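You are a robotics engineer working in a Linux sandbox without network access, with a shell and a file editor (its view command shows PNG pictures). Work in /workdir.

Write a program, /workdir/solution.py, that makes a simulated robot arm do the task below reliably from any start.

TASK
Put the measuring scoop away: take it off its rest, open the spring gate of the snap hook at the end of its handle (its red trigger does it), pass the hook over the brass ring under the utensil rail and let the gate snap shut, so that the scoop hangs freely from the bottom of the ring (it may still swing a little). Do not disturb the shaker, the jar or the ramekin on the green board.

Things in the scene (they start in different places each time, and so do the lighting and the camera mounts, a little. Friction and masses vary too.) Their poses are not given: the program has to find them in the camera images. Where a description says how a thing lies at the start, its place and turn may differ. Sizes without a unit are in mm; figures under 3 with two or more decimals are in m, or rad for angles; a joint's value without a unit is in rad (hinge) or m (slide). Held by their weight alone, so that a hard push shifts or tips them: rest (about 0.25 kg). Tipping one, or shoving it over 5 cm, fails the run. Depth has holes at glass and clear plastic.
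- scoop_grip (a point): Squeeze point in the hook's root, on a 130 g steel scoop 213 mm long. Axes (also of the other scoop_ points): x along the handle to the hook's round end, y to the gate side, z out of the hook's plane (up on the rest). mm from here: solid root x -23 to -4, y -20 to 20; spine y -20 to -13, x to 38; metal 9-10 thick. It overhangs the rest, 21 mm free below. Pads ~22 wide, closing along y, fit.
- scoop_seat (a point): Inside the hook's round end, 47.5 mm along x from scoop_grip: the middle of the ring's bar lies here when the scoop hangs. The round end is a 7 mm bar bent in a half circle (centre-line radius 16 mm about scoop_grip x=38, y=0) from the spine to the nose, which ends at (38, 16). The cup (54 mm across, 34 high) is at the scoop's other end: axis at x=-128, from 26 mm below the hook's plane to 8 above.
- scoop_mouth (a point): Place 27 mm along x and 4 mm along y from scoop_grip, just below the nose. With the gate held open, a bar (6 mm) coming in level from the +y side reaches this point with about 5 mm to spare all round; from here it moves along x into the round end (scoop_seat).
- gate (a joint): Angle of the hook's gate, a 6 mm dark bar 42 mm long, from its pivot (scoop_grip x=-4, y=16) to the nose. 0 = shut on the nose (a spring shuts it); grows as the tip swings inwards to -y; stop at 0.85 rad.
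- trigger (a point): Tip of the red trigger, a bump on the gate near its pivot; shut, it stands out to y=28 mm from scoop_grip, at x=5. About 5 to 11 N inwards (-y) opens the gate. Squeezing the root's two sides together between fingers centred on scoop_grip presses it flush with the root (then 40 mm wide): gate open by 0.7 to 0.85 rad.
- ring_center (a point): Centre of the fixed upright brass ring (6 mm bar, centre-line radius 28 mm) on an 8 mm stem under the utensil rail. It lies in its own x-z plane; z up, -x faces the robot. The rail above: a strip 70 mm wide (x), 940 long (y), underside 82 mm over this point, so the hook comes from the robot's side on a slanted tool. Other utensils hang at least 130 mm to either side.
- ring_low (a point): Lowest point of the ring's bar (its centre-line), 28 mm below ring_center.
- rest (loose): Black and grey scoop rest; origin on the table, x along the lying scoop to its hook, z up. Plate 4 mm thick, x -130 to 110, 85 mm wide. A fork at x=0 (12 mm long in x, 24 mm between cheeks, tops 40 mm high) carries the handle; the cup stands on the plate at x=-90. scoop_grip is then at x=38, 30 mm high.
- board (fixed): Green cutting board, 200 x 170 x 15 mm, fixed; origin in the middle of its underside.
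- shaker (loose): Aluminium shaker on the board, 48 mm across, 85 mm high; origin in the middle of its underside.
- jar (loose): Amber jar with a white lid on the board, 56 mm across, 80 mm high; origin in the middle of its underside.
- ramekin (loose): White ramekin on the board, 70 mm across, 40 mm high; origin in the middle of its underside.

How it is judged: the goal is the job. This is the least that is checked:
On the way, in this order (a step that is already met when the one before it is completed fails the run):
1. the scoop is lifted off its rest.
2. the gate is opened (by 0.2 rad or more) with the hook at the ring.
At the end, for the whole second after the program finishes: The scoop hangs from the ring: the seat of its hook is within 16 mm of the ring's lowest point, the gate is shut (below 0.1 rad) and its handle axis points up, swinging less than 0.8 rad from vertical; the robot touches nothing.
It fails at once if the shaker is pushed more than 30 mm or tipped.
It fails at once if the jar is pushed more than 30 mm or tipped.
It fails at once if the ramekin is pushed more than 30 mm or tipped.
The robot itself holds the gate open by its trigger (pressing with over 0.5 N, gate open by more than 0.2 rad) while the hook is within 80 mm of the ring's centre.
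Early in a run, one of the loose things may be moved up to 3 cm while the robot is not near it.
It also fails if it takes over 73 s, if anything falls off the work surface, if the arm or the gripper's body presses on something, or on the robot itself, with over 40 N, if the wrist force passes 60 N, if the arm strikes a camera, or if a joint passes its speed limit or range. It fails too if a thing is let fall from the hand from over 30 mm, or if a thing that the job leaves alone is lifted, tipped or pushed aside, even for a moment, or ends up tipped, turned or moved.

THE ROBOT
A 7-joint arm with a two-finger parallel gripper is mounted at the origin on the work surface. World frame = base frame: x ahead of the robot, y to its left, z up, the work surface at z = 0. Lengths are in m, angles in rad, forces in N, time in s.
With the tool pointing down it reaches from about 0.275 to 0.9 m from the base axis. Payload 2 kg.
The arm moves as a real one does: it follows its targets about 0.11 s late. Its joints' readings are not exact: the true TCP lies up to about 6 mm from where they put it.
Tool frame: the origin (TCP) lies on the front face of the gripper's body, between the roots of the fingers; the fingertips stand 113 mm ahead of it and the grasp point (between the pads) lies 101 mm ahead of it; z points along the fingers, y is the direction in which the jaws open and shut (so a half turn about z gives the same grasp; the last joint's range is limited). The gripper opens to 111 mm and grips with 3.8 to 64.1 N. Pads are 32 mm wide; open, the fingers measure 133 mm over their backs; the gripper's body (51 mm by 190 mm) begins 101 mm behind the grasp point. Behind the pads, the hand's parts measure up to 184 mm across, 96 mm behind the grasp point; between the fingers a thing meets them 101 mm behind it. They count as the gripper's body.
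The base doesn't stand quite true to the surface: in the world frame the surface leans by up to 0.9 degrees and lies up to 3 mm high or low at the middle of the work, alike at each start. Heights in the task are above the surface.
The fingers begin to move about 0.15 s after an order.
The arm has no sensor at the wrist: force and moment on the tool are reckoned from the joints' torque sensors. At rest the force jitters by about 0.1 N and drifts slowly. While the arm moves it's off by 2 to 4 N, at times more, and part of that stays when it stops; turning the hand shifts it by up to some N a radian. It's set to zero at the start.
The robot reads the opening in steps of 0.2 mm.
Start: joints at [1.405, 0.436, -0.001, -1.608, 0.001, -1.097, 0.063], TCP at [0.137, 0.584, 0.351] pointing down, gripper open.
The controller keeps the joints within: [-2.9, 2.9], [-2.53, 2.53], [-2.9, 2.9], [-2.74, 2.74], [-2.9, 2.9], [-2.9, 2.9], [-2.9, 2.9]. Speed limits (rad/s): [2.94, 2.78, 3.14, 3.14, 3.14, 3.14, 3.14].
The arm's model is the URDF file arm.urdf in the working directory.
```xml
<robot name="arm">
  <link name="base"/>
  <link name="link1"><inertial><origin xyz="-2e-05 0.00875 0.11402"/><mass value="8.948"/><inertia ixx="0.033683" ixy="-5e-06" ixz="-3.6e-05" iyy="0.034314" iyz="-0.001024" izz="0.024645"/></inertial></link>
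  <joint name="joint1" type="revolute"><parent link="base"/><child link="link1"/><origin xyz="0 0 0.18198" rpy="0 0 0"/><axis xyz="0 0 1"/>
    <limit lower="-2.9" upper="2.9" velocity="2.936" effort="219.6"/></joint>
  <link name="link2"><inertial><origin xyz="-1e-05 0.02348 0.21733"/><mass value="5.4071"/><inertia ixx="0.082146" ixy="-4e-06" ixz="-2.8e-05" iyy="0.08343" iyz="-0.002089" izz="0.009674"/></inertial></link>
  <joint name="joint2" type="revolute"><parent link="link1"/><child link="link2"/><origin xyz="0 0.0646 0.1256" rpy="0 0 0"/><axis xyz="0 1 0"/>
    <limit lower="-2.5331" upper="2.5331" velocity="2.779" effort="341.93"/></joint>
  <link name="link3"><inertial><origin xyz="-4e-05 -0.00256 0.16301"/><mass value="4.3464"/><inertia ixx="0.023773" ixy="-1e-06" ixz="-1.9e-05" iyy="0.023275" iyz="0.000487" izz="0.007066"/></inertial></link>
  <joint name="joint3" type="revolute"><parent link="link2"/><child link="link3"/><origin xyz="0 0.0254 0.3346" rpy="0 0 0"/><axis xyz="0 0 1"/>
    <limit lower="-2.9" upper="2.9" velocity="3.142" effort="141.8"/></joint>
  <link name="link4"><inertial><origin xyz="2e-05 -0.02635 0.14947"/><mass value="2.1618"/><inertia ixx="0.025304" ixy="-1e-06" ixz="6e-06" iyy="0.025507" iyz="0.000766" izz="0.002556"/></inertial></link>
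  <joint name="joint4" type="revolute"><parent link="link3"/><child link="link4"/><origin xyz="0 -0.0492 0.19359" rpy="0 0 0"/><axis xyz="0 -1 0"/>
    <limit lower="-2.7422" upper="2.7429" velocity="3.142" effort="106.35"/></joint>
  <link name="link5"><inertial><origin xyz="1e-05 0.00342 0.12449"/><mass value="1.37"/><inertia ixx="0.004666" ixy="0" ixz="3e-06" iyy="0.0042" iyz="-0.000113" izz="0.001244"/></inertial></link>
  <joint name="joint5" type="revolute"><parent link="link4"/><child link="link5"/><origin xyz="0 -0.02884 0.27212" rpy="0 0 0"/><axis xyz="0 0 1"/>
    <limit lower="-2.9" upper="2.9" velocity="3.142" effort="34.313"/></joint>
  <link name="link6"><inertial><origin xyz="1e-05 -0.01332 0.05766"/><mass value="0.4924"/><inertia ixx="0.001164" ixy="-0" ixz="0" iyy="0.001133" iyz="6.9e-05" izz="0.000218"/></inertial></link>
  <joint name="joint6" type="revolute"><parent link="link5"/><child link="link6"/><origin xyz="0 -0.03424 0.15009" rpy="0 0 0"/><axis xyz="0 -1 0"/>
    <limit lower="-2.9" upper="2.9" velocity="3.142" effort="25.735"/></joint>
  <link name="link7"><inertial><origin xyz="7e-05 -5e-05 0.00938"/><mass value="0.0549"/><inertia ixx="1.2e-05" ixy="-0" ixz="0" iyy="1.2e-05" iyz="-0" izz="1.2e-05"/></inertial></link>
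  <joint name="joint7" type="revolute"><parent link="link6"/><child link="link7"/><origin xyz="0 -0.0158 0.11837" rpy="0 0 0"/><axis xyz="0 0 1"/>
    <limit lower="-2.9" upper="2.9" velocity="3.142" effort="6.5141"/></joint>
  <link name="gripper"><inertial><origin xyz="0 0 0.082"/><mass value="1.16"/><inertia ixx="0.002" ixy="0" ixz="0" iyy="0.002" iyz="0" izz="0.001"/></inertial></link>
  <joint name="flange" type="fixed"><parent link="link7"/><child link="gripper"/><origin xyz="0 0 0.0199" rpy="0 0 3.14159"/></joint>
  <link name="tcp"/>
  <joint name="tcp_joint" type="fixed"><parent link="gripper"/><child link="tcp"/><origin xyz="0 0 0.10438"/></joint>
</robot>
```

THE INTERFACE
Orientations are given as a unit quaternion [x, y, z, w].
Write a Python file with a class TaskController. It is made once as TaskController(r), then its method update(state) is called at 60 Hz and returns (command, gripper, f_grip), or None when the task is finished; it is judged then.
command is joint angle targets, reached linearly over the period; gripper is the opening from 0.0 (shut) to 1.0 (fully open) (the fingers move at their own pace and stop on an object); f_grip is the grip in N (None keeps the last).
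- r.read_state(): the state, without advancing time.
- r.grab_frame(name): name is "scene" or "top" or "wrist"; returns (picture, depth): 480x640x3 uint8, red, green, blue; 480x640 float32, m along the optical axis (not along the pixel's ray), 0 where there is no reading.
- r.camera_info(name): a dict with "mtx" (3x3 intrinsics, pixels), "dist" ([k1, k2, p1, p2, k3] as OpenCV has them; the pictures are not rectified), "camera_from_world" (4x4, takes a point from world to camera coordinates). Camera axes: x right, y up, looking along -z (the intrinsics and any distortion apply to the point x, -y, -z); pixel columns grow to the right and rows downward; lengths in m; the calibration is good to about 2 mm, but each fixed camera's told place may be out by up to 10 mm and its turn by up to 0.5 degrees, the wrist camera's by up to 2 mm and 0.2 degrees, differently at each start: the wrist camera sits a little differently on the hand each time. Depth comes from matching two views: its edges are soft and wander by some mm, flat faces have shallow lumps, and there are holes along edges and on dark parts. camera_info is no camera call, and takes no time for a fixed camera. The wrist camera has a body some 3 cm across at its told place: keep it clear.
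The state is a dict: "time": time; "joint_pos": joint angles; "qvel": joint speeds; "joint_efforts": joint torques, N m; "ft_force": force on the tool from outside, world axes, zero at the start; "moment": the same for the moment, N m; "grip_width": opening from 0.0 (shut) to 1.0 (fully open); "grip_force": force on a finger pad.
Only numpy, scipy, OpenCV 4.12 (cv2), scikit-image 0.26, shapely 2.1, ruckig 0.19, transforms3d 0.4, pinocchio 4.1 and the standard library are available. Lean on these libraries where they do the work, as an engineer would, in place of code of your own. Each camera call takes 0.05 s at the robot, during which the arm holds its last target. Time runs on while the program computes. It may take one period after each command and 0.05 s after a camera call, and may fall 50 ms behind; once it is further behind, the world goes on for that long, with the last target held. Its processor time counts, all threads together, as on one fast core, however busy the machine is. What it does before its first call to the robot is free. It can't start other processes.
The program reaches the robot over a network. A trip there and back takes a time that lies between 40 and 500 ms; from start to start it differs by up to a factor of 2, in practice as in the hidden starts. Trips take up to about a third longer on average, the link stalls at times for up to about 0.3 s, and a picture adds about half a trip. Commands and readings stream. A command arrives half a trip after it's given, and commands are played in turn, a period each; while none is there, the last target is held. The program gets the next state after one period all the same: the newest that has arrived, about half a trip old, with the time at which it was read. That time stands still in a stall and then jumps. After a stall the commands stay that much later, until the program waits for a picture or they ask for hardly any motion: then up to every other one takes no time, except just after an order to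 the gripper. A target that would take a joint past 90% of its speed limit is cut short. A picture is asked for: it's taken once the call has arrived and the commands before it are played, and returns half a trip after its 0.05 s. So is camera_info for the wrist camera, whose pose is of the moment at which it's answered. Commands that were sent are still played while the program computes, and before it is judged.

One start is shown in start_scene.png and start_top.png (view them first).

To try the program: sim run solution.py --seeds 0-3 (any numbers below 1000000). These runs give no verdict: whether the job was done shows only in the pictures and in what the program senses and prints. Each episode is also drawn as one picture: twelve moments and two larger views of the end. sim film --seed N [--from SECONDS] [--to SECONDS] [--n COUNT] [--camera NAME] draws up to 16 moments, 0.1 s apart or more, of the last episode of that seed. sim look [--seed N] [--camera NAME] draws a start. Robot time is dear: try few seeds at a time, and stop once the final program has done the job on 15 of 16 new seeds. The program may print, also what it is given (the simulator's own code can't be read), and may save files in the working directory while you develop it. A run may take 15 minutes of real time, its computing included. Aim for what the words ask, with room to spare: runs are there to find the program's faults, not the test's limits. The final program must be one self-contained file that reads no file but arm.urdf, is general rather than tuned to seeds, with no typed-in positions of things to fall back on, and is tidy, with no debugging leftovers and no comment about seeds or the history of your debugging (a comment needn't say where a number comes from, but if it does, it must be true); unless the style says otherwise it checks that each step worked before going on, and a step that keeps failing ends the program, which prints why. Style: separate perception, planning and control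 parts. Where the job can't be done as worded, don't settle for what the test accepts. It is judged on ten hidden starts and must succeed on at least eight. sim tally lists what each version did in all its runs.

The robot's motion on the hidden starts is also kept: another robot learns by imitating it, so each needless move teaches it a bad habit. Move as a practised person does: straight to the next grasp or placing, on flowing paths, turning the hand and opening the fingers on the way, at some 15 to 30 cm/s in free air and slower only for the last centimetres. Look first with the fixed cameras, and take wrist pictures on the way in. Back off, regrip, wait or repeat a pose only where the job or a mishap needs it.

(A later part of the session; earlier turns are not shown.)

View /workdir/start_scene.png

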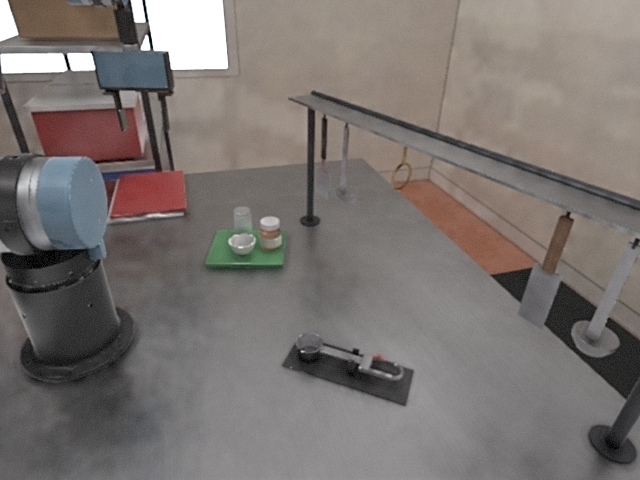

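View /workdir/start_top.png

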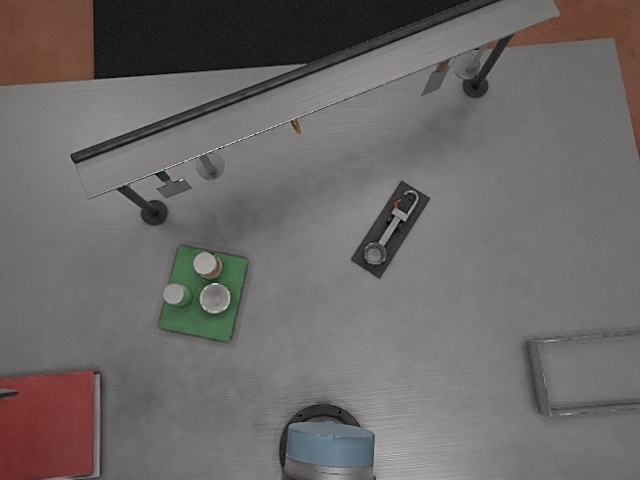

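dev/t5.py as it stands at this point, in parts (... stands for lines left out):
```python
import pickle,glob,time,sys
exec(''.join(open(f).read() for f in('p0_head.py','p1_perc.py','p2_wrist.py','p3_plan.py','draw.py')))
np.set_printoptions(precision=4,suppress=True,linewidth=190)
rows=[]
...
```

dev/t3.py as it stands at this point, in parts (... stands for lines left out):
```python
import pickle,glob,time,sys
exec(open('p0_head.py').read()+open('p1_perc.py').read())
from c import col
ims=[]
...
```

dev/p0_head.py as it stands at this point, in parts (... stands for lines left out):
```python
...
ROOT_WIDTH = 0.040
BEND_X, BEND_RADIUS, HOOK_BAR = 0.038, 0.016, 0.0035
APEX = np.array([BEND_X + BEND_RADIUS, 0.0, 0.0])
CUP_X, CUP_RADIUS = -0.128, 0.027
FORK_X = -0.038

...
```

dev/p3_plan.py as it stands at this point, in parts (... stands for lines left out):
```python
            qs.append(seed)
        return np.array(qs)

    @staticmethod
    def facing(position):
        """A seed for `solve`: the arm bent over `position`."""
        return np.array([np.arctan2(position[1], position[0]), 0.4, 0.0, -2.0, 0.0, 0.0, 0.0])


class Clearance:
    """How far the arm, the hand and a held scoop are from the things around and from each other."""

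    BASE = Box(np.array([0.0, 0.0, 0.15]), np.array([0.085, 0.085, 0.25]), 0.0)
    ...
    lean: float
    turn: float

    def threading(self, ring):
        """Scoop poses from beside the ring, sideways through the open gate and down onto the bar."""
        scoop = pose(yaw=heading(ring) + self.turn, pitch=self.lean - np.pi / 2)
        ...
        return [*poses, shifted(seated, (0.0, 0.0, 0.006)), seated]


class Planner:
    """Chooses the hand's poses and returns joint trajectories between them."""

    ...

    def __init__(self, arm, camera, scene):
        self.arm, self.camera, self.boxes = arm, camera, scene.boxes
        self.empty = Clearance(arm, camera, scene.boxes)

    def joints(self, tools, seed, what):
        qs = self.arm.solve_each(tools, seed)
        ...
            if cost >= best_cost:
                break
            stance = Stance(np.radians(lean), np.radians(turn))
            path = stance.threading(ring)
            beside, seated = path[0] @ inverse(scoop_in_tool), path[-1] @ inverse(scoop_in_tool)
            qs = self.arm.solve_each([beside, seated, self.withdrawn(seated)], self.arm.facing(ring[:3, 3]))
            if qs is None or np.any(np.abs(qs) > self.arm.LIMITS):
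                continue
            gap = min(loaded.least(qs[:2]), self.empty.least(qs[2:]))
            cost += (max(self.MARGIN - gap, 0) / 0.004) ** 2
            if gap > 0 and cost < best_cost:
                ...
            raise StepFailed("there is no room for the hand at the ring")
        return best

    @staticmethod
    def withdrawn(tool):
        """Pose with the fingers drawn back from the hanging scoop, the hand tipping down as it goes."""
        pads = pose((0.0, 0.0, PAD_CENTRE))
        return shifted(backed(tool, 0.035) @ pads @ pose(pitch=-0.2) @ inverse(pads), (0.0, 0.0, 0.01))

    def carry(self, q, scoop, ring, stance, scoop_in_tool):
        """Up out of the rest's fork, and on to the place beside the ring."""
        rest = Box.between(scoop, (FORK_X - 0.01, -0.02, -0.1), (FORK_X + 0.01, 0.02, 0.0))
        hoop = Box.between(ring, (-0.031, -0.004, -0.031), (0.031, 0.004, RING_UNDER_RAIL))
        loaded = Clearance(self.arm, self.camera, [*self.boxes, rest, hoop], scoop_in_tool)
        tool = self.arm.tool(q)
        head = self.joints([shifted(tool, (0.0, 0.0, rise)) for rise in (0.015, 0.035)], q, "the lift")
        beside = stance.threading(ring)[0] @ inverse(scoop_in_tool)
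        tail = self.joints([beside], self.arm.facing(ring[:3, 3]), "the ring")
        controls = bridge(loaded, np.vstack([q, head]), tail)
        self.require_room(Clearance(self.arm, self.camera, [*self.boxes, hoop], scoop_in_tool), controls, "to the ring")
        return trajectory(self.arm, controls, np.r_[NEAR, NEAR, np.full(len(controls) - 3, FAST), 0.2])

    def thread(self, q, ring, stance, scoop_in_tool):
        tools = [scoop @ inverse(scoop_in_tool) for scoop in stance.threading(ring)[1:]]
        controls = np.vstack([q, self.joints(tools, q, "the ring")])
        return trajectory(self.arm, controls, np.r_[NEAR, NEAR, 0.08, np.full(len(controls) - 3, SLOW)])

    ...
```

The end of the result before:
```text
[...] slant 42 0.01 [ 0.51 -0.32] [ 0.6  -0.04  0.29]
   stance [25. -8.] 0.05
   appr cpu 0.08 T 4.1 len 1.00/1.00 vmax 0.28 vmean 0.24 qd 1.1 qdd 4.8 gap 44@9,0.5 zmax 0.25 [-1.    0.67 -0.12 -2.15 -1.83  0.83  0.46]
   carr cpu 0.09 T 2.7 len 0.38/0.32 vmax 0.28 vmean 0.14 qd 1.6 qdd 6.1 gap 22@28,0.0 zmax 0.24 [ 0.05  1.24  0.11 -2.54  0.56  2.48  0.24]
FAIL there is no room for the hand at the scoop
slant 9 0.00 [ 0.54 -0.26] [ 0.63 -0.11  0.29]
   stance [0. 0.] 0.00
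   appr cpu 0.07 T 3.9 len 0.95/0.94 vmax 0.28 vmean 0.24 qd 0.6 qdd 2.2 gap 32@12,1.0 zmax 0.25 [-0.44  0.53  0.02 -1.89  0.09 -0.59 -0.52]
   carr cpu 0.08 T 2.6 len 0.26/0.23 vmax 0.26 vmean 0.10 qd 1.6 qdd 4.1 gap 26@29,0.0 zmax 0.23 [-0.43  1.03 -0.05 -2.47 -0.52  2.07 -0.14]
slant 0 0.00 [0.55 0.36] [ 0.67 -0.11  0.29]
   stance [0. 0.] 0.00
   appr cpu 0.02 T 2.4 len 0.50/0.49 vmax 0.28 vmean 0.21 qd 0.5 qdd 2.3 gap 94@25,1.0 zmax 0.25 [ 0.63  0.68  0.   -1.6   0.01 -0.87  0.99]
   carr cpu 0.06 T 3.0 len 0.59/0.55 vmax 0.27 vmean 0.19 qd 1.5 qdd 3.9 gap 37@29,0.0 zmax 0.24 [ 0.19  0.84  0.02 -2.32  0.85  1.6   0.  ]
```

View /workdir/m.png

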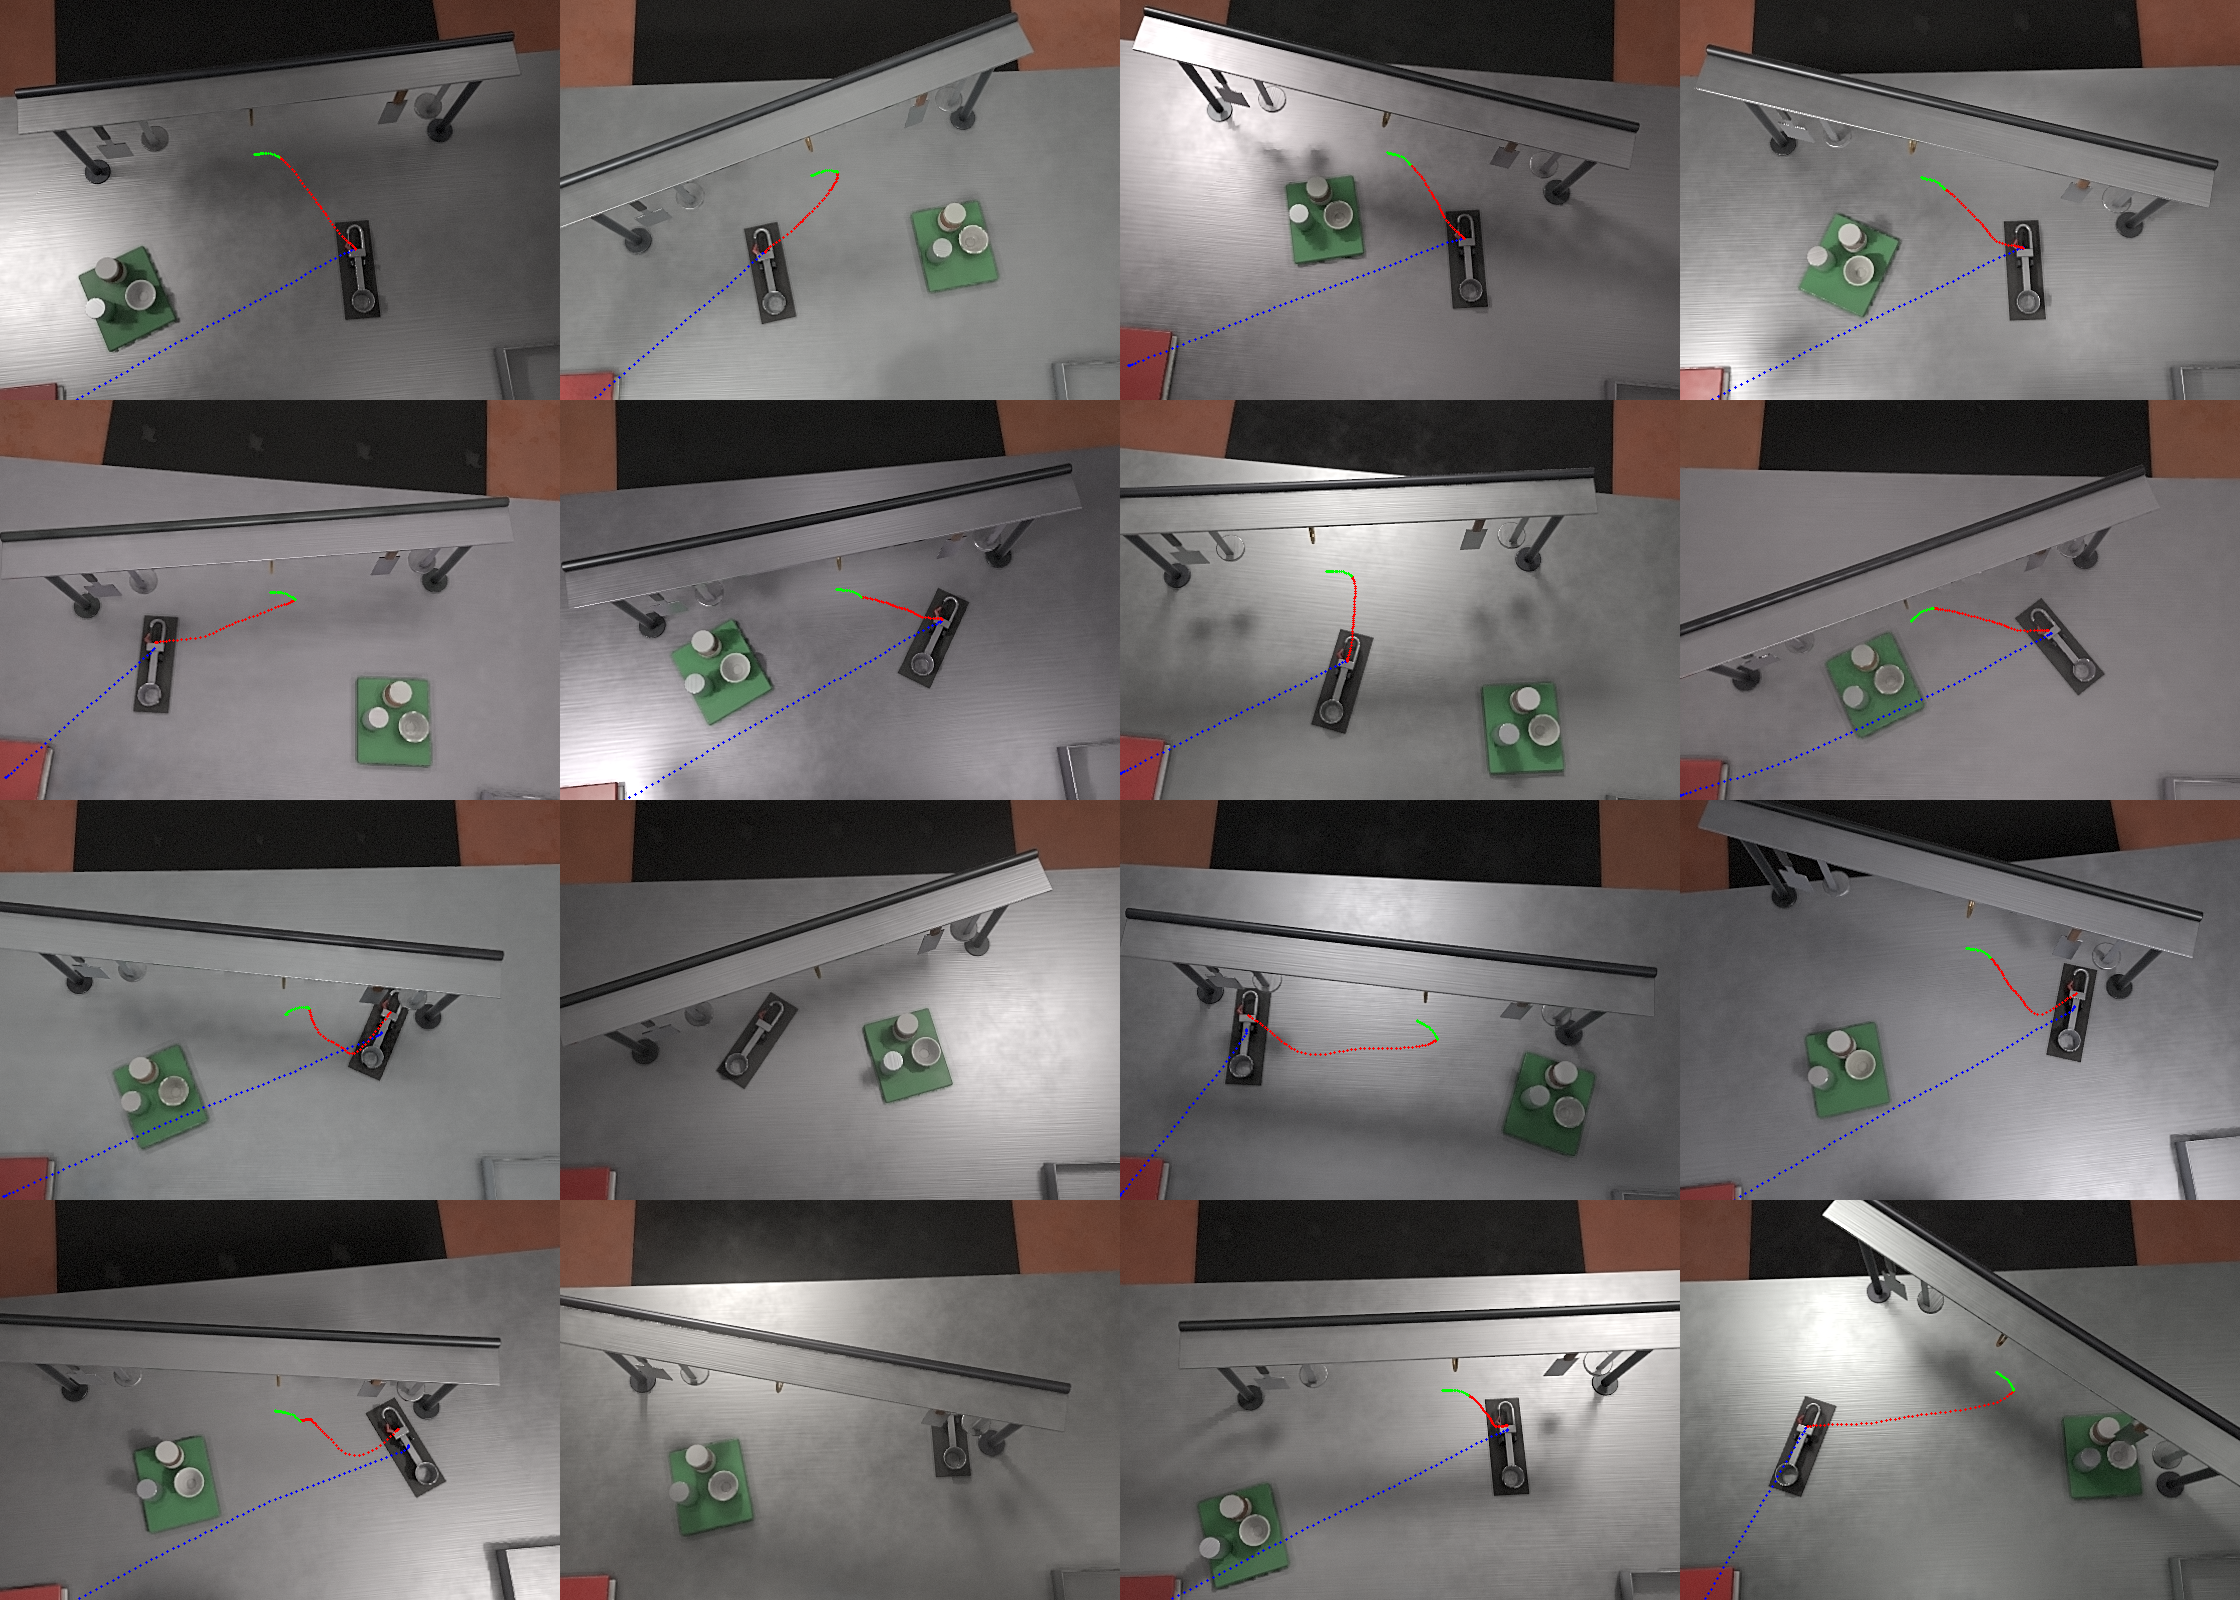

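```bash
cd /workdir/dev; python3 - <<'E'
s=open('p2_wrist.py').read()
s=s.rstrip()+'''


def bar_in_hook(view, ring, scoop):
    """Where the ring's bar passes through the plane of the held hook, in the scoop's frame."""
    points = points_near(view, ring[:3, 3], 0.05)
    scoop, hook_share = fit_shape(view, points[RING.distance(transform(inverse(ring), points)) > 0.004], OPEN_HOOK,
                                  scoop, np.array([0.001, 0.001, 0.001, 0.01, 0.02, 0.02]))
    ring, ring_share = fit_shape(view, points[OPEN_HOOK.distance(transform(inverse(scoop), points)) > 0.004], RING,
                                 ring, np.array([0.002, 0.002, 0.002, 0.002, 0.002, 0.002]))
    DBG('seat',hook_share,ring_share)
    if min(hook_share, ring_share) < 0.2:
        raise StepFailed("hook and ring are not seen together")
    lower_half = RING.bars[RING.bars[:, 2] < 0, :3]
    bar = transform(inverse(scoop) @ ring, lower_half)
    return bar[np.argmin(np.abs(bar[:, 2]))]


def check_hanging(view, ring):
    """Raises unless the hook is seen hanging from the bottom of the ring with no gate across its inside."""
    lowest = transform(ring, (0.0, 0.0, -RING_RADIUS))
    points = points_near(view, lowest, 0.045)
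    points = points[RING.distance(transform(inverse(ring), points)) > 0.004]
    if len(points) < 300:
        raise StepFailed("the scoop is not on the ring")
    few = points[::len(points) // 80 + 1]
    guesses = [pose(transform(ring, (slide, 0.0, RING_BAR + HOOK_BAR - RING_RADIUS)), heading(ring) + turn,
                    swing - np.pi / 2) @ pose(-APEX)
               for slide in (-0.007, 0.0, 0.007) for turn in np.linspace(-0.8, 0.8, 7)
               for swing in np.linspace(-0.75, 0.75, 9)]
    local = np.vstack([transform(inverse(guess), few) for guess in guesses])
    misses = np.minimum(np.abs(SHUT_HOOK.distance(local)), 0.006).reshape(len(guesses), -1).sum(1)
    scoop, share = fit_shape(view, points, SHUT_HOOK, guesses[np.argmin(misses)],
                             np.array([0.004, 0.004, 0.004, 0.15, 0.15, 0.1]))
    inside = np.abs(transform(inverse(scoop), points) - (0.02, 0.0, 0.0)) < (0.008, 0.007, 0.008)
    DBG('hang',share,inside.all(1).sum(),np.linalg.norm(transform(scoop, SEAT) - lowest),np.arccos(scoop[2,0]))
    if share < 0.2 or np.linalg.norm(transform(scoop, SEAT) - lowest) > 0.014:
        raise StepFailed("the hook is not seen at the bottom of the ring")
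    if inside.all(1).sum() > 100:
        raise StepFailed("the gate has not shut")

'''
open('p2_wrist.py','w').write(s)
s=open('p0_head.py').read()
s=s.replace("CUP_X, CUP","SEAT = np.array([0.0475, 0.0, 0.0])\nCUP_X, CUP")
open('p0_head.py','w').write(s)
s=open('p3_plan.py').read()
a=s.index("    def threading(self"); b=s.index("class Planner")
s=s[:a]+'''    def threading(self, ring, scoop_in_tool):
        """Tool poses from beside the ring, sideways through the open gate and down onto the bar."""
        scoop = pose(yaw=heading(ring) + self.turn, pitch=self.lean - np.pi / 2)
        handle = ring[:3, :3].T @ scoop[:3, 0] * (1, 0, 1)
        entry = transform(ring, -RING_RADIUS * handle / np.linalg.norm(handle))
        fingertip = [(PAD_HALF_WIDTH, -y, PAD_CENTRE + PAD_OVERHANG) for y in (0.02, 0.031)]
        gap = (transform(inverse(scoop_in_tool), fingertip)[:, 0].max() + BEND_X - HOOK_BAR) / 2
        gap = np.clip(gap, 0.024, 0.028)
        bar_in_scoop = [(gap, 0.062, -0.015), (gap, 0.046, -0.003), (gap, 0.030, 0.0), (gap, 0.018, 0.0),
                        (gap, 0.007, 0.0), (0.031, 0.0, 0.0)]
        poses = [shifted(scoop, entry - transform(scoop, bar)) for bar in bar_in_scoop]
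        resting = transform(ring, (0.0, 0.0, -RING_RADIUS + RING_BAR + HOOK_BAR + 0.0015))
        seated = shifted(scoop, resting - transform(scoop, APEX))
        return np.array([*poses, shifted(seated, (0.0, 0.0, 0.006)), seated]) @ inverse(scoop_in_tool)


'''+s[b:]
s=s.replace('''            path = stance.threading(ring)
            beside, seated = path[0] @ inverse(scoop_in_tool), path[-1] @ inverse(scoop_in_tool)
''','''            beside, *_, seated = stance.threading(ring, scoop_in_tool)
''')
s=s.replace("stance.threading(ring)[0] @ inverse(scoop_in_tool)","stance.threading(ring, scoop_in_tool)[0]")
s=s.replace('''        tools = [scoop @ inverse(scoop_in_tool) for scoop in stance.threading(ring)[1:]]
''','''        tools = stance.threading(ring, scoop_in_tool)[1:]
''')
s=s.replace('''        self.empty = Clearance(arm, camera, scene.boxes)
''','''        self.hoop = Box.between(scene.ring, (-0.031, -0.004, -0.031), (0.031, 0.004, RING_UNDER_RAIL))
        self.empty = Clearance(arm, camera, [*scene.boxes, self.hoop])
''')
s=s.replace('''        hoop = Box.between(ring, (-0.031, -0.004, -0.031), (0.031, 0.004, RING_UNDER_RAIL))
''','').replace("rest, hoop]","rest, self.hoop]").replace("self.boxes, hoop]","self.boxes, self.hoop]")
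s=s.replace("gap = min(loaded.least(qs[:2]), self.empty.least(qs[2:]))","gap = loaded.least(qs)")
open('p3_plan.py','w').write(s)
E
cat > p4_ctrl.py <<'E'

# ------------------------------------------------------------------------------- control


class TaskController:
    """Runs the job. Each step is a generator that yields one joint target a period."""

    OPENING = 0.08
    GRIP_FORCE = 55.0
    BUMP_FORCE = 15.0
    TRIES = 3

    def __init__(self, r):
        self.robot = r
        self.arm = Arm()
        self.top_info = r.camera_info("top")
        top_frame = r.grab_frame("top")
        wrist_info = r.camera_info("wrist")
        self.state = r.read_state()
        self.target = np.array(self.state["joint_pos"])
        self.opening = FULL_OPENING
        self.wrist_lens = Lens(wrist_info)
        self.wrist_mount = inverse(wrist_info["camera_from_world"] @ self.arm.tool(self.target))
        self.steps = self.job(top_frame)

    def update(self, state):
        self.state = state
        try:
            self.target = next(self.steps)
        except StopIteration:
            return None
        except StepFailed as failure:
            print(f"Stopped: {failure}.")
            return None
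        return self.target, self.opening / FULL_OPENING, self.GRIP_FORCE

    def job(self, top_frame):
        self.scene = self.look_from_above(top_frame)
        self.planner = Planner(self.arm, self.wrist_mount[:3, 3], self.scene)
        scoop, held = yield from self.pick_up()
        stance = self.planner.choose_stance(self.scene.ring, held)
        DBG('stance',np.degrees(stance.lean),np.degrees(stance.turn))
        yield from self.planner.carry(self.target, scoop, self.scene.ring, stance, held)
        ring = yield from self.hook_on(stance, held)
        yield from self.let_go()
        yield from self.observe(lambda view, tool: check_hanging(view, ring))
        print("The scoop hangs from the ring.")

    def look_from_above(self, frame):
        lens, camera = Lens(self.top_info), inverse(self.top_info["camera_from_world"])
        for _ in range(self.TRIES - 1):
            try:
                return survey(View(frame, lens, camera))
            except StepFailed:
                frame = self.robot.grab_frame("top")
        return survey(View(frame, lens, camera))

    def pick_up(self):
        """Squeezes the hook's root, which opens the gate. Returns the scoop's pose in the world and in the tool."""
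        scoop = self.scene.scoop
        self.opening = self.OPENING
        yield from self.planner.approach(self.target, scoop, self.planner.choose_slant(scoop))
        for _ in range(self.TRIES):
            scoop = yield from self.observe(lambda view, tool: locate_lying_scoop(view, scoop))
            slant = self.planner.choose_slant(scoop)
            DBG('slant',np.degrees(slant),*desc(self.scene.scoop,scoop))
            path = self.planner.descent(self.target, scoop, slant)
            done = yield from self.follow_gently(path)
            if done == len(path):
                self.opening = 0.0
                yield from self.wait_until(self.holding, 1.2)
                if self.holding():
                    return scoop, inverse(tool_in_scoop(slant))
                self.opening = self.OPENING
                yield from self.wait_until(lambda: self.width() > 0.07, 1.2)
            yield from self.planner.back_along(path[:done])
        raise StepFailed("the fingers do not close on the hook's root")

    def hook_on(self, stance, held):
        """Passes the open hook over the ring's bar and lowers it. Returns the ring's pose."""
        ring = self.scene.ring

        def locate(view, tool):
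            scoop = locate_held_scoop(view, tool @ held)
            return locate_ring(view, ring, scoop), inverse(tool) @ scoop

        for _ in range(self.TRIES):
            if not self.holding():
                raise StepFailed("the scoop has slipped from the fingers")
            before = held
            ring, held = yield from self.observe(locate)
            DBG('inhand',*desc(before,held),'ring',*desc(self.scene.ring,ring))
            path = self.planner.thread(self.target, ring, stance, held)
            done = yield from self.follow_gently(path)
            if done == len(path):
                bar = yield from self.observe(lambda view, tool: bar_in_hook(view, ring, tool @ held))
                DBG('bar',*(bar*1000))
                if np.linalg.norm(bar - SEAT) < 0.007:
                    return ring
            yield from self.planner.back_along(path[:done])
        raise StepFailed("the hook does not go over the ring")

    def let_go(self):
        """Eases the trigger so that the gate shuts, then opens the fingers and draws them back."""
        for self.opening in np.linspace(ROOT_WIDTH, 0.054, 18):
            yield self.target
        self.opening = self.OPENING + 0.01
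        yield from self.wait_until(lambda: self.width() > 0.05, 1.2)
        if self.width() <= 0.05:
            raise StepFailed("the fingers do not open")
        yield from self.planner.withdraw(self.target)

    def observe(self, interpret):
        """Applies interpret(view, tool pose) to a wrist picture, and to fresh ones if it fails."""
        for tries_left in reversed(range(self.TRIES)):
            yield from [self.target] * 5
            frame = self.robot.grab_frame("wrist")
            tool = self.arm.tool(self.robot.read_state()["joint_pos"])
            try:
                return interpret(View(frame, self.wrist_lens, tool @ self.wrist_mount), tool)
            except StepFailed:
                if not tries_left:
                    raise

    def follow_gently(self, path):
        """Follows the path until the hand bumps into something. Returns how many targets were sent."""
        force = np.array(self.robot.read_state()["ft_force"])
        for done, target in enumerate(path):
            if done and np.linalg.norm(self.state["ft_force"] - force) > self.BUMP_FORCE:
                return done
            yield target
        return len(path)

    def wait_until(self, condition, seconds):
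        for _ in range(round(seconds / PERIOD)):
            if condition():
                return
            yield self.target

    def width(self):
        return self.state["grip_width"] * FULL_OPENING

    def holding(self):
        return abs(self.width() - ROOT_WIDTH) < 0.0025 and self.state["grip_force"] > 0.7 * self.GRIP_FORCE
E
python3 - <<'E'
s=open('p3_plan.py').read()
s=s.replace('''    @staticmethod
    def require_room''','''    @staticmethod
    def back_along(path):
        """The way back over the part of a trajectory that was run, starting gently."""
        progress = (len(path) - 1) * (1 + np.cos(np.linspace(0, np.pi, len(path) + 12))) / 2
        return np.array([np.interp(progress, np.arange(len(path)), joint) for joint in path.T]).T

    @staticmethod
    def require_room''')
open('p3_plan.py','w').write(s)
E
cat > rec.py <<'E'

import pickle,time
_lines=[]
def DBG(*a): print('  dbg',*[round(float(x),3) if not isinstance(x,str) else x for x in a])
def desc(A,B):
    D=inverse(A)@B; return np.r_[D[:3,3]*1000,np.degrees(pin.log3(D[:3,:3]))].round(1)
class Rec:
    def __init__(s,r): s.r=r; s.frames=[]; s.infos={}
    def read_state(s): return s.r.read_state()
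    def camera_info(s,n): s.infos[n]=s.r.camera_info(n); return s.infos[n]
    def grab_frame(s,n):
        f=s.r.grab_frame(n); s.frames.append((n,f,s.r.read_state())); return f
_T=TaskController
class TaskController(_T):
    def __init__(s,r):
        s.rec=Rec(r); s.log=[]; _T.__init__(s,s.rec); s.extra=None
    def update(s,st):
        if s.extra is None:
            out=_T.update(s,st)
            if out is not None:
                s.log.append((st,out[0],out[1])); return out
            s.extra=0; print('  end at',st['time'])
        if s.extra<EXTRA:
            s.extra+=1; return s.target,s.opening/FULL_OPENING,None
        f='/workdir/data/run_%d.pkl'%time.time_ns(); print(f)
        pickle.dump(dict(frames=s.rec.frames,infos=s.rec.infos,log=s.log,mount=s.wrist_mount),open(f,'wb'))
E
cat > mk.sh <<'E'
cd /workdir/dev
(cat p0_head.py p1_perc.py p2_wrist.py p3_plan.py p4_ctrl.py rec.py; echo "EXTRA=${1:-0}") > ../trial.py
cat p0_head.py p1_perc.py p2_wrist.py p3_plan.py p4_ctrl.py | grep -v -e 'DBG(' -e '^ *before = held$' > ../solution.py
E
sh mk.sh 120; cd ..; sim run trial.py --seeds 0,107
```

```text
seed 0: ran (17.02 s, 0.75 s of it while the program computed)
  peaks (forces smoothed over 0.04 s; joint_speed as a share of its limit): {'wrist_N': 6.02, 'joint_speed': 0.5}
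  printed:
      dbg lying 0.869 0.868
      dbg slant 0.0 -10.2 1.6 -0.7 0.4 0.2 0.0
      dbg stance 0.0 0.0
      dbg held 0.877 0.0
      dbg ring 0.491
      dbg inhand -4.8 -0.2 0.7 -0.2 0.4 3.1 ring -16.9 -9.0 -3.2 0.1 -0.0 0.8
      dbg seat 0.783 0.531
      dbg bar 44.924 1.975 0.144
      dbg hang 0.41 0.0 0.005 0.13
    The scoop hangs from the ring.
      end at 13.125
    /workdir/data/run_1799220953242094685.pkl
seed 107: ran (17.06 s, 0.8 s of it while the program computed)
  peaks (forces smoothed over 0.04 s; joint_speed as a share of its limit): {'wrist_N': 2.11, 'joint_speed': 0.48}
  printed:
      dbg lying 0.868 0.645
      dbg slant 57.0 -7.9 8.7 -2.3 0.2 0.6 0.0
      dbg stance 40.0 -16.0
      dbg held 0.869 0.0
      dbg ring 0.624
      dbg inhand -1.7 0.0 -0.9 -0.2 1.0 3.8 ring -5.6 9.0 -2.4 -0.0 0.0 0.6
      dbg seat 0.748 0.373
      dbg bar 45.55 -0.936 -0.179
      dbg hang 0.73 0.0 0.009 0.372
    The scoop hangs from the ring.
      end at 13.3417
    /workdir/data/run_1799220954626488678.pkl
seed 0 drawn, picture: /workdir/pics/film_20_0.png
seed 107 drawn, picture: /workdir/pics/film_20_107.png
2 run
```

View /workdir/pics/film_20_0.png

```bash
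cd /workdir; sim film --seed 107 --from 11.8 --to 13.3 --n 16 --camera wrist; sim film --seed 107 --from 15 --to 16.5 --n 16 --camera wrist;  sim film --seed 0 --from 11.6 --to 13.1 --n 16 --camera wrist
```

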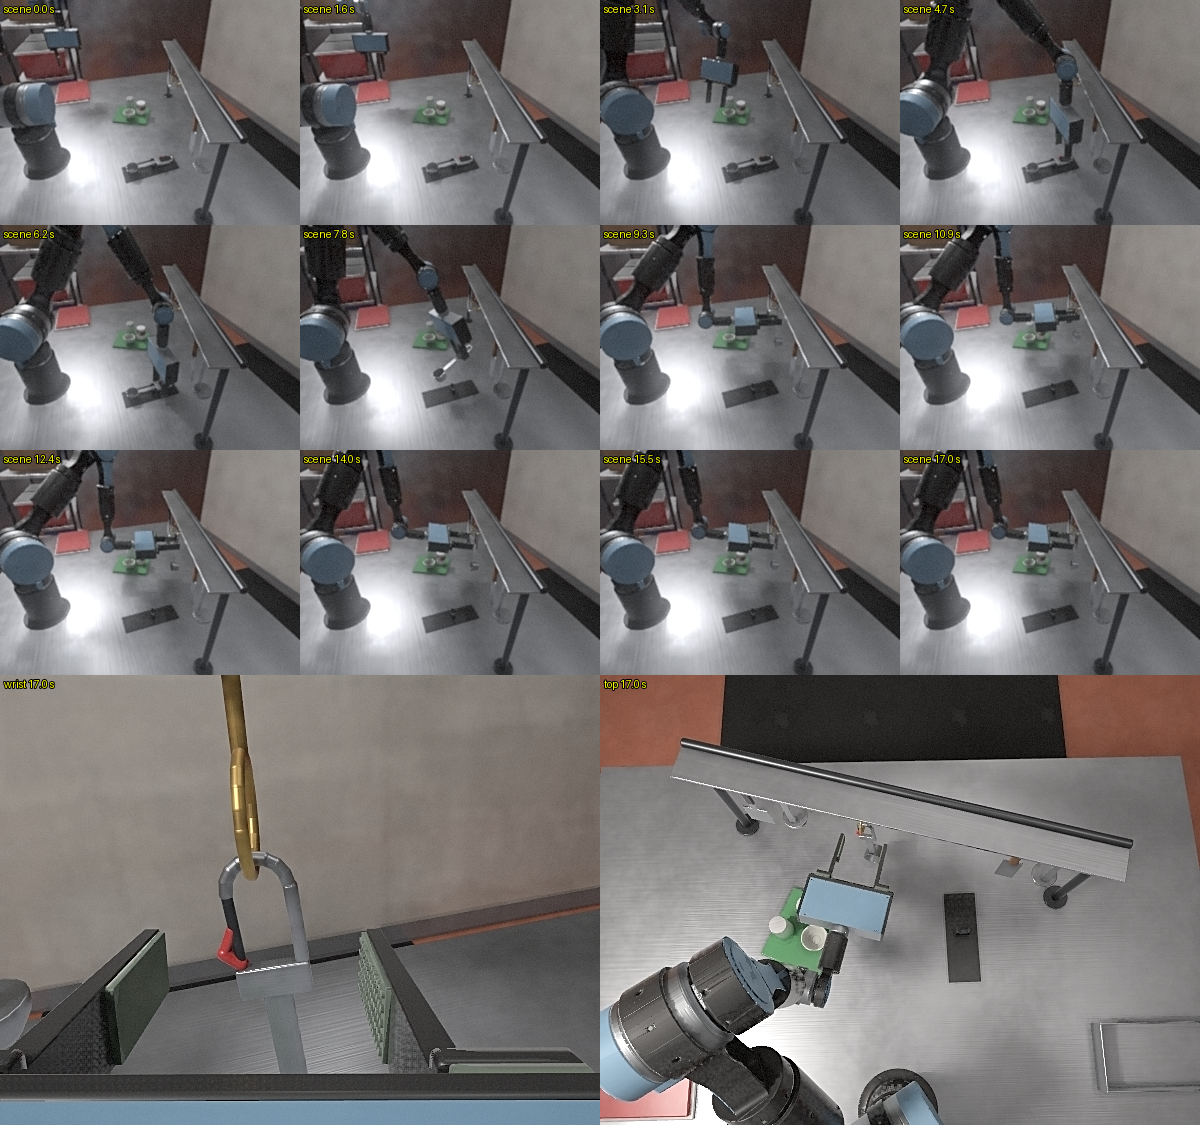

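```text
picture: /workdir/pics/part_0_107.png
picture: /workdir/pics/part_1_107.png
picture: /workdir/pics/part_2_0.png
```

View /workdir/pics/part_0_107.png

View /workdir/pics/part_1_107.png

View /workdir/pics/part_2_0.png

```bash
cd /workdir; sim film --seed 107 --from 12 --to 13.5 --n 16; sim film --seed 107 --from 15 --to 16.5 --n 16
```

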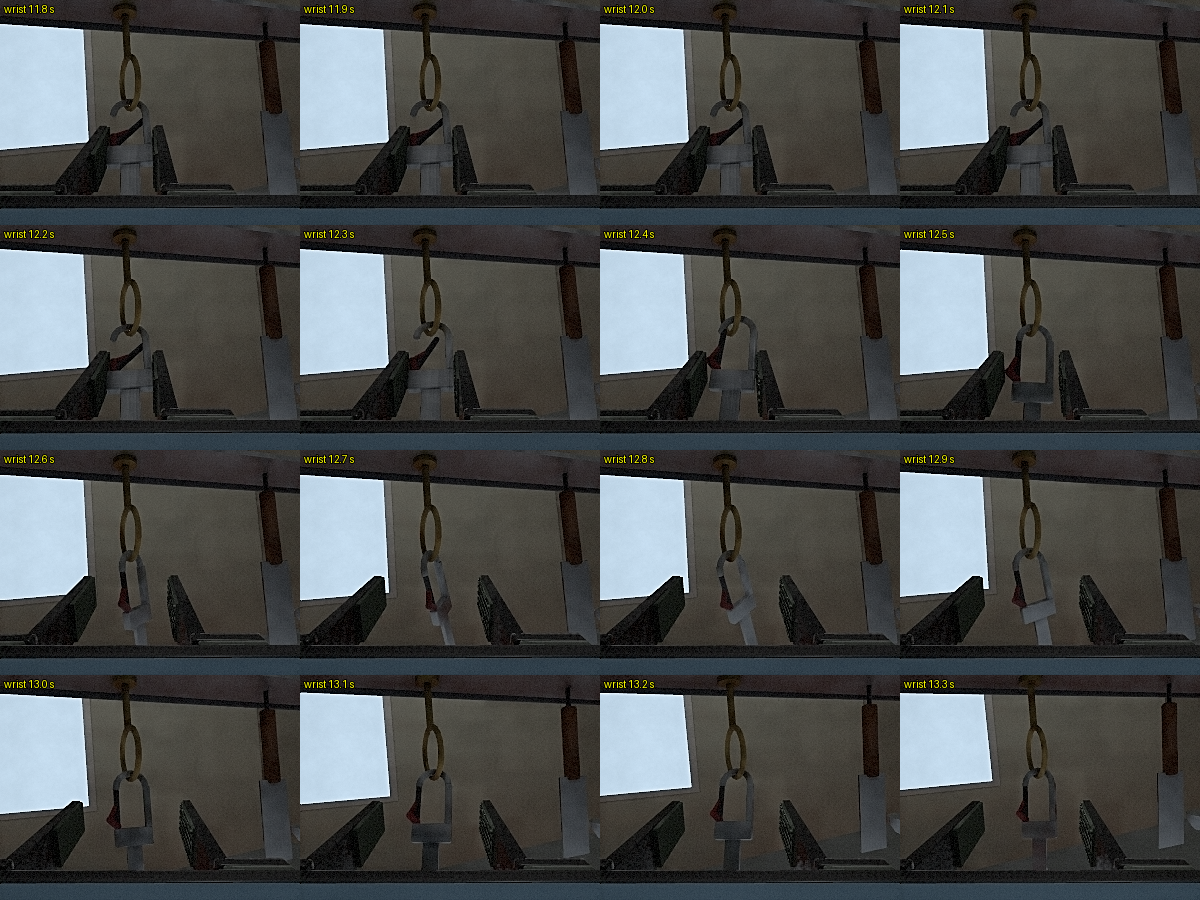

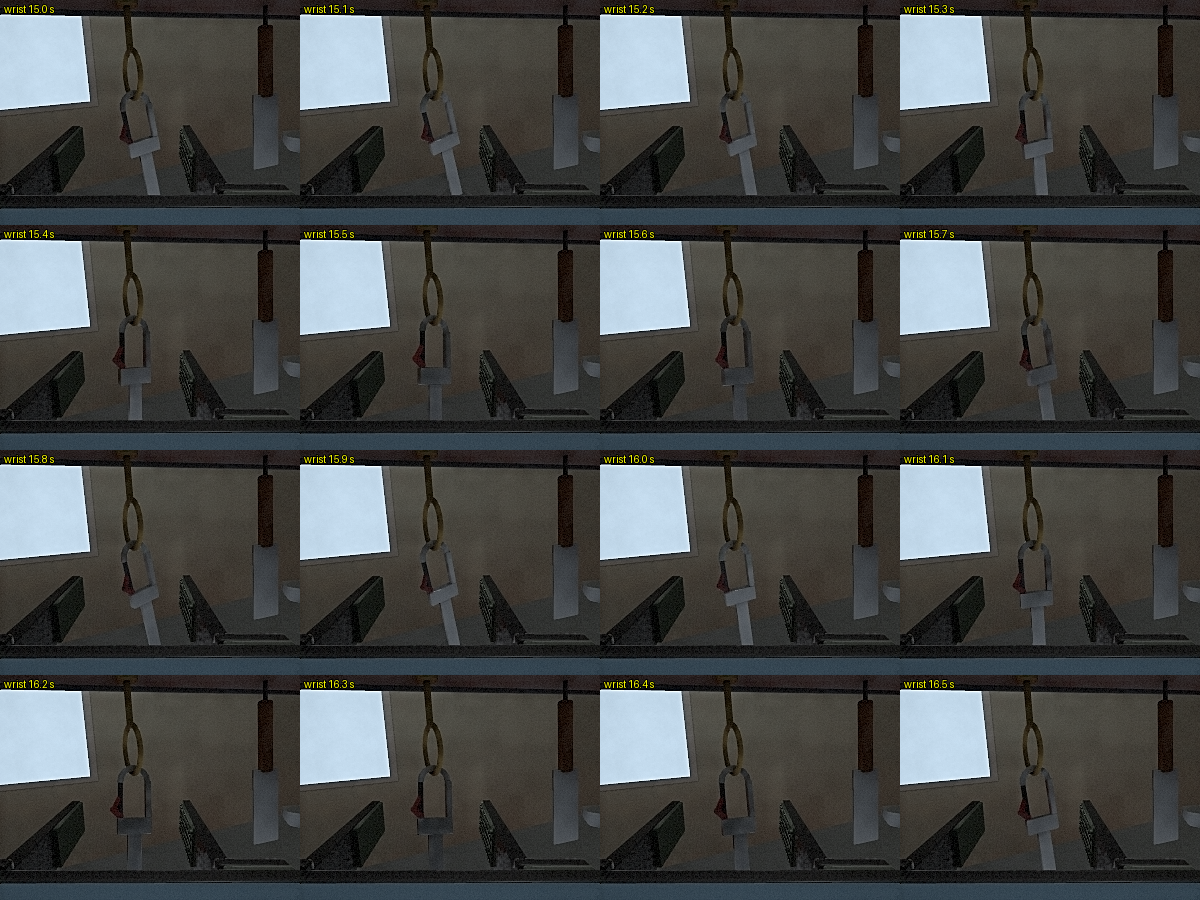

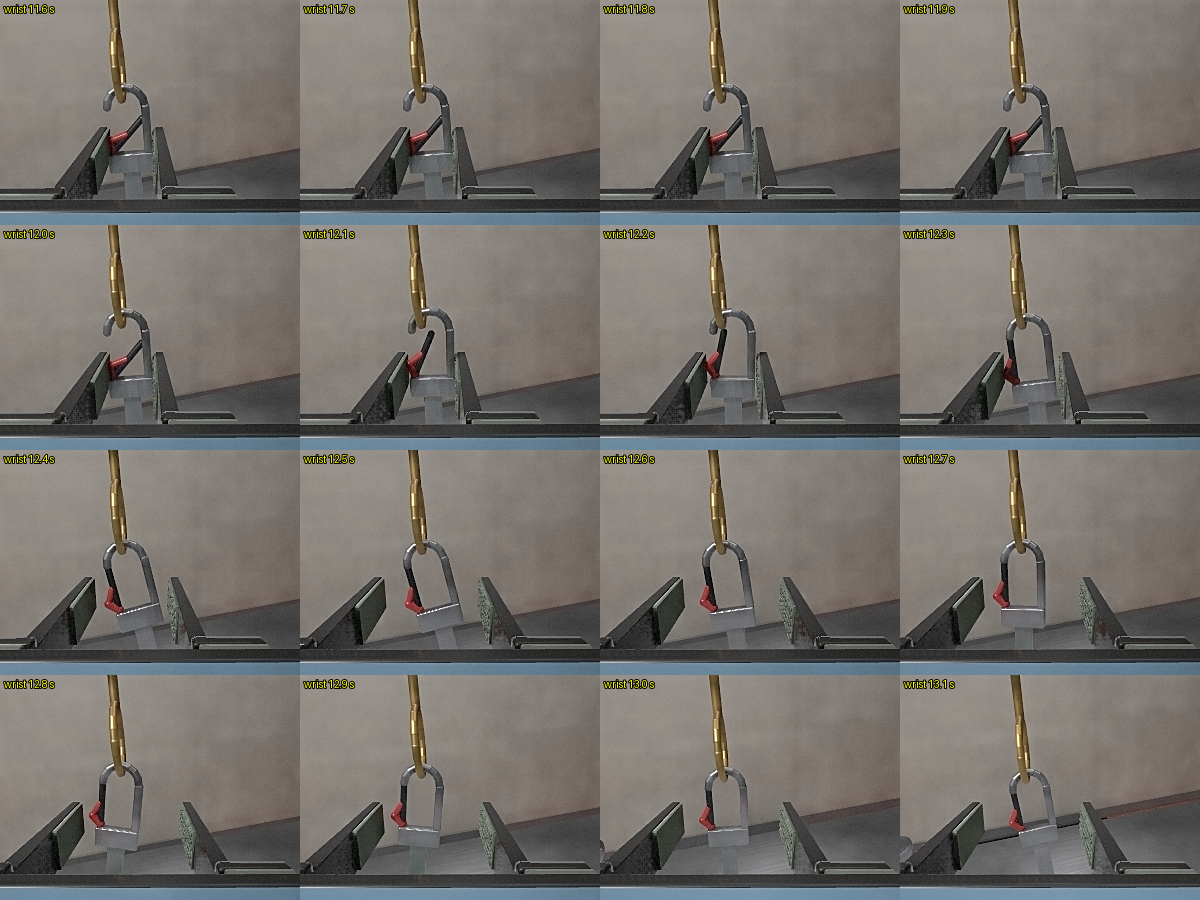

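```text
picture: /workdir/pics/part_3_107.png
picture: /workdir/pics/part_4_107.png
```

View /workdir/pics/part_3_107.png

View /workdir/pics/part_4_107.png

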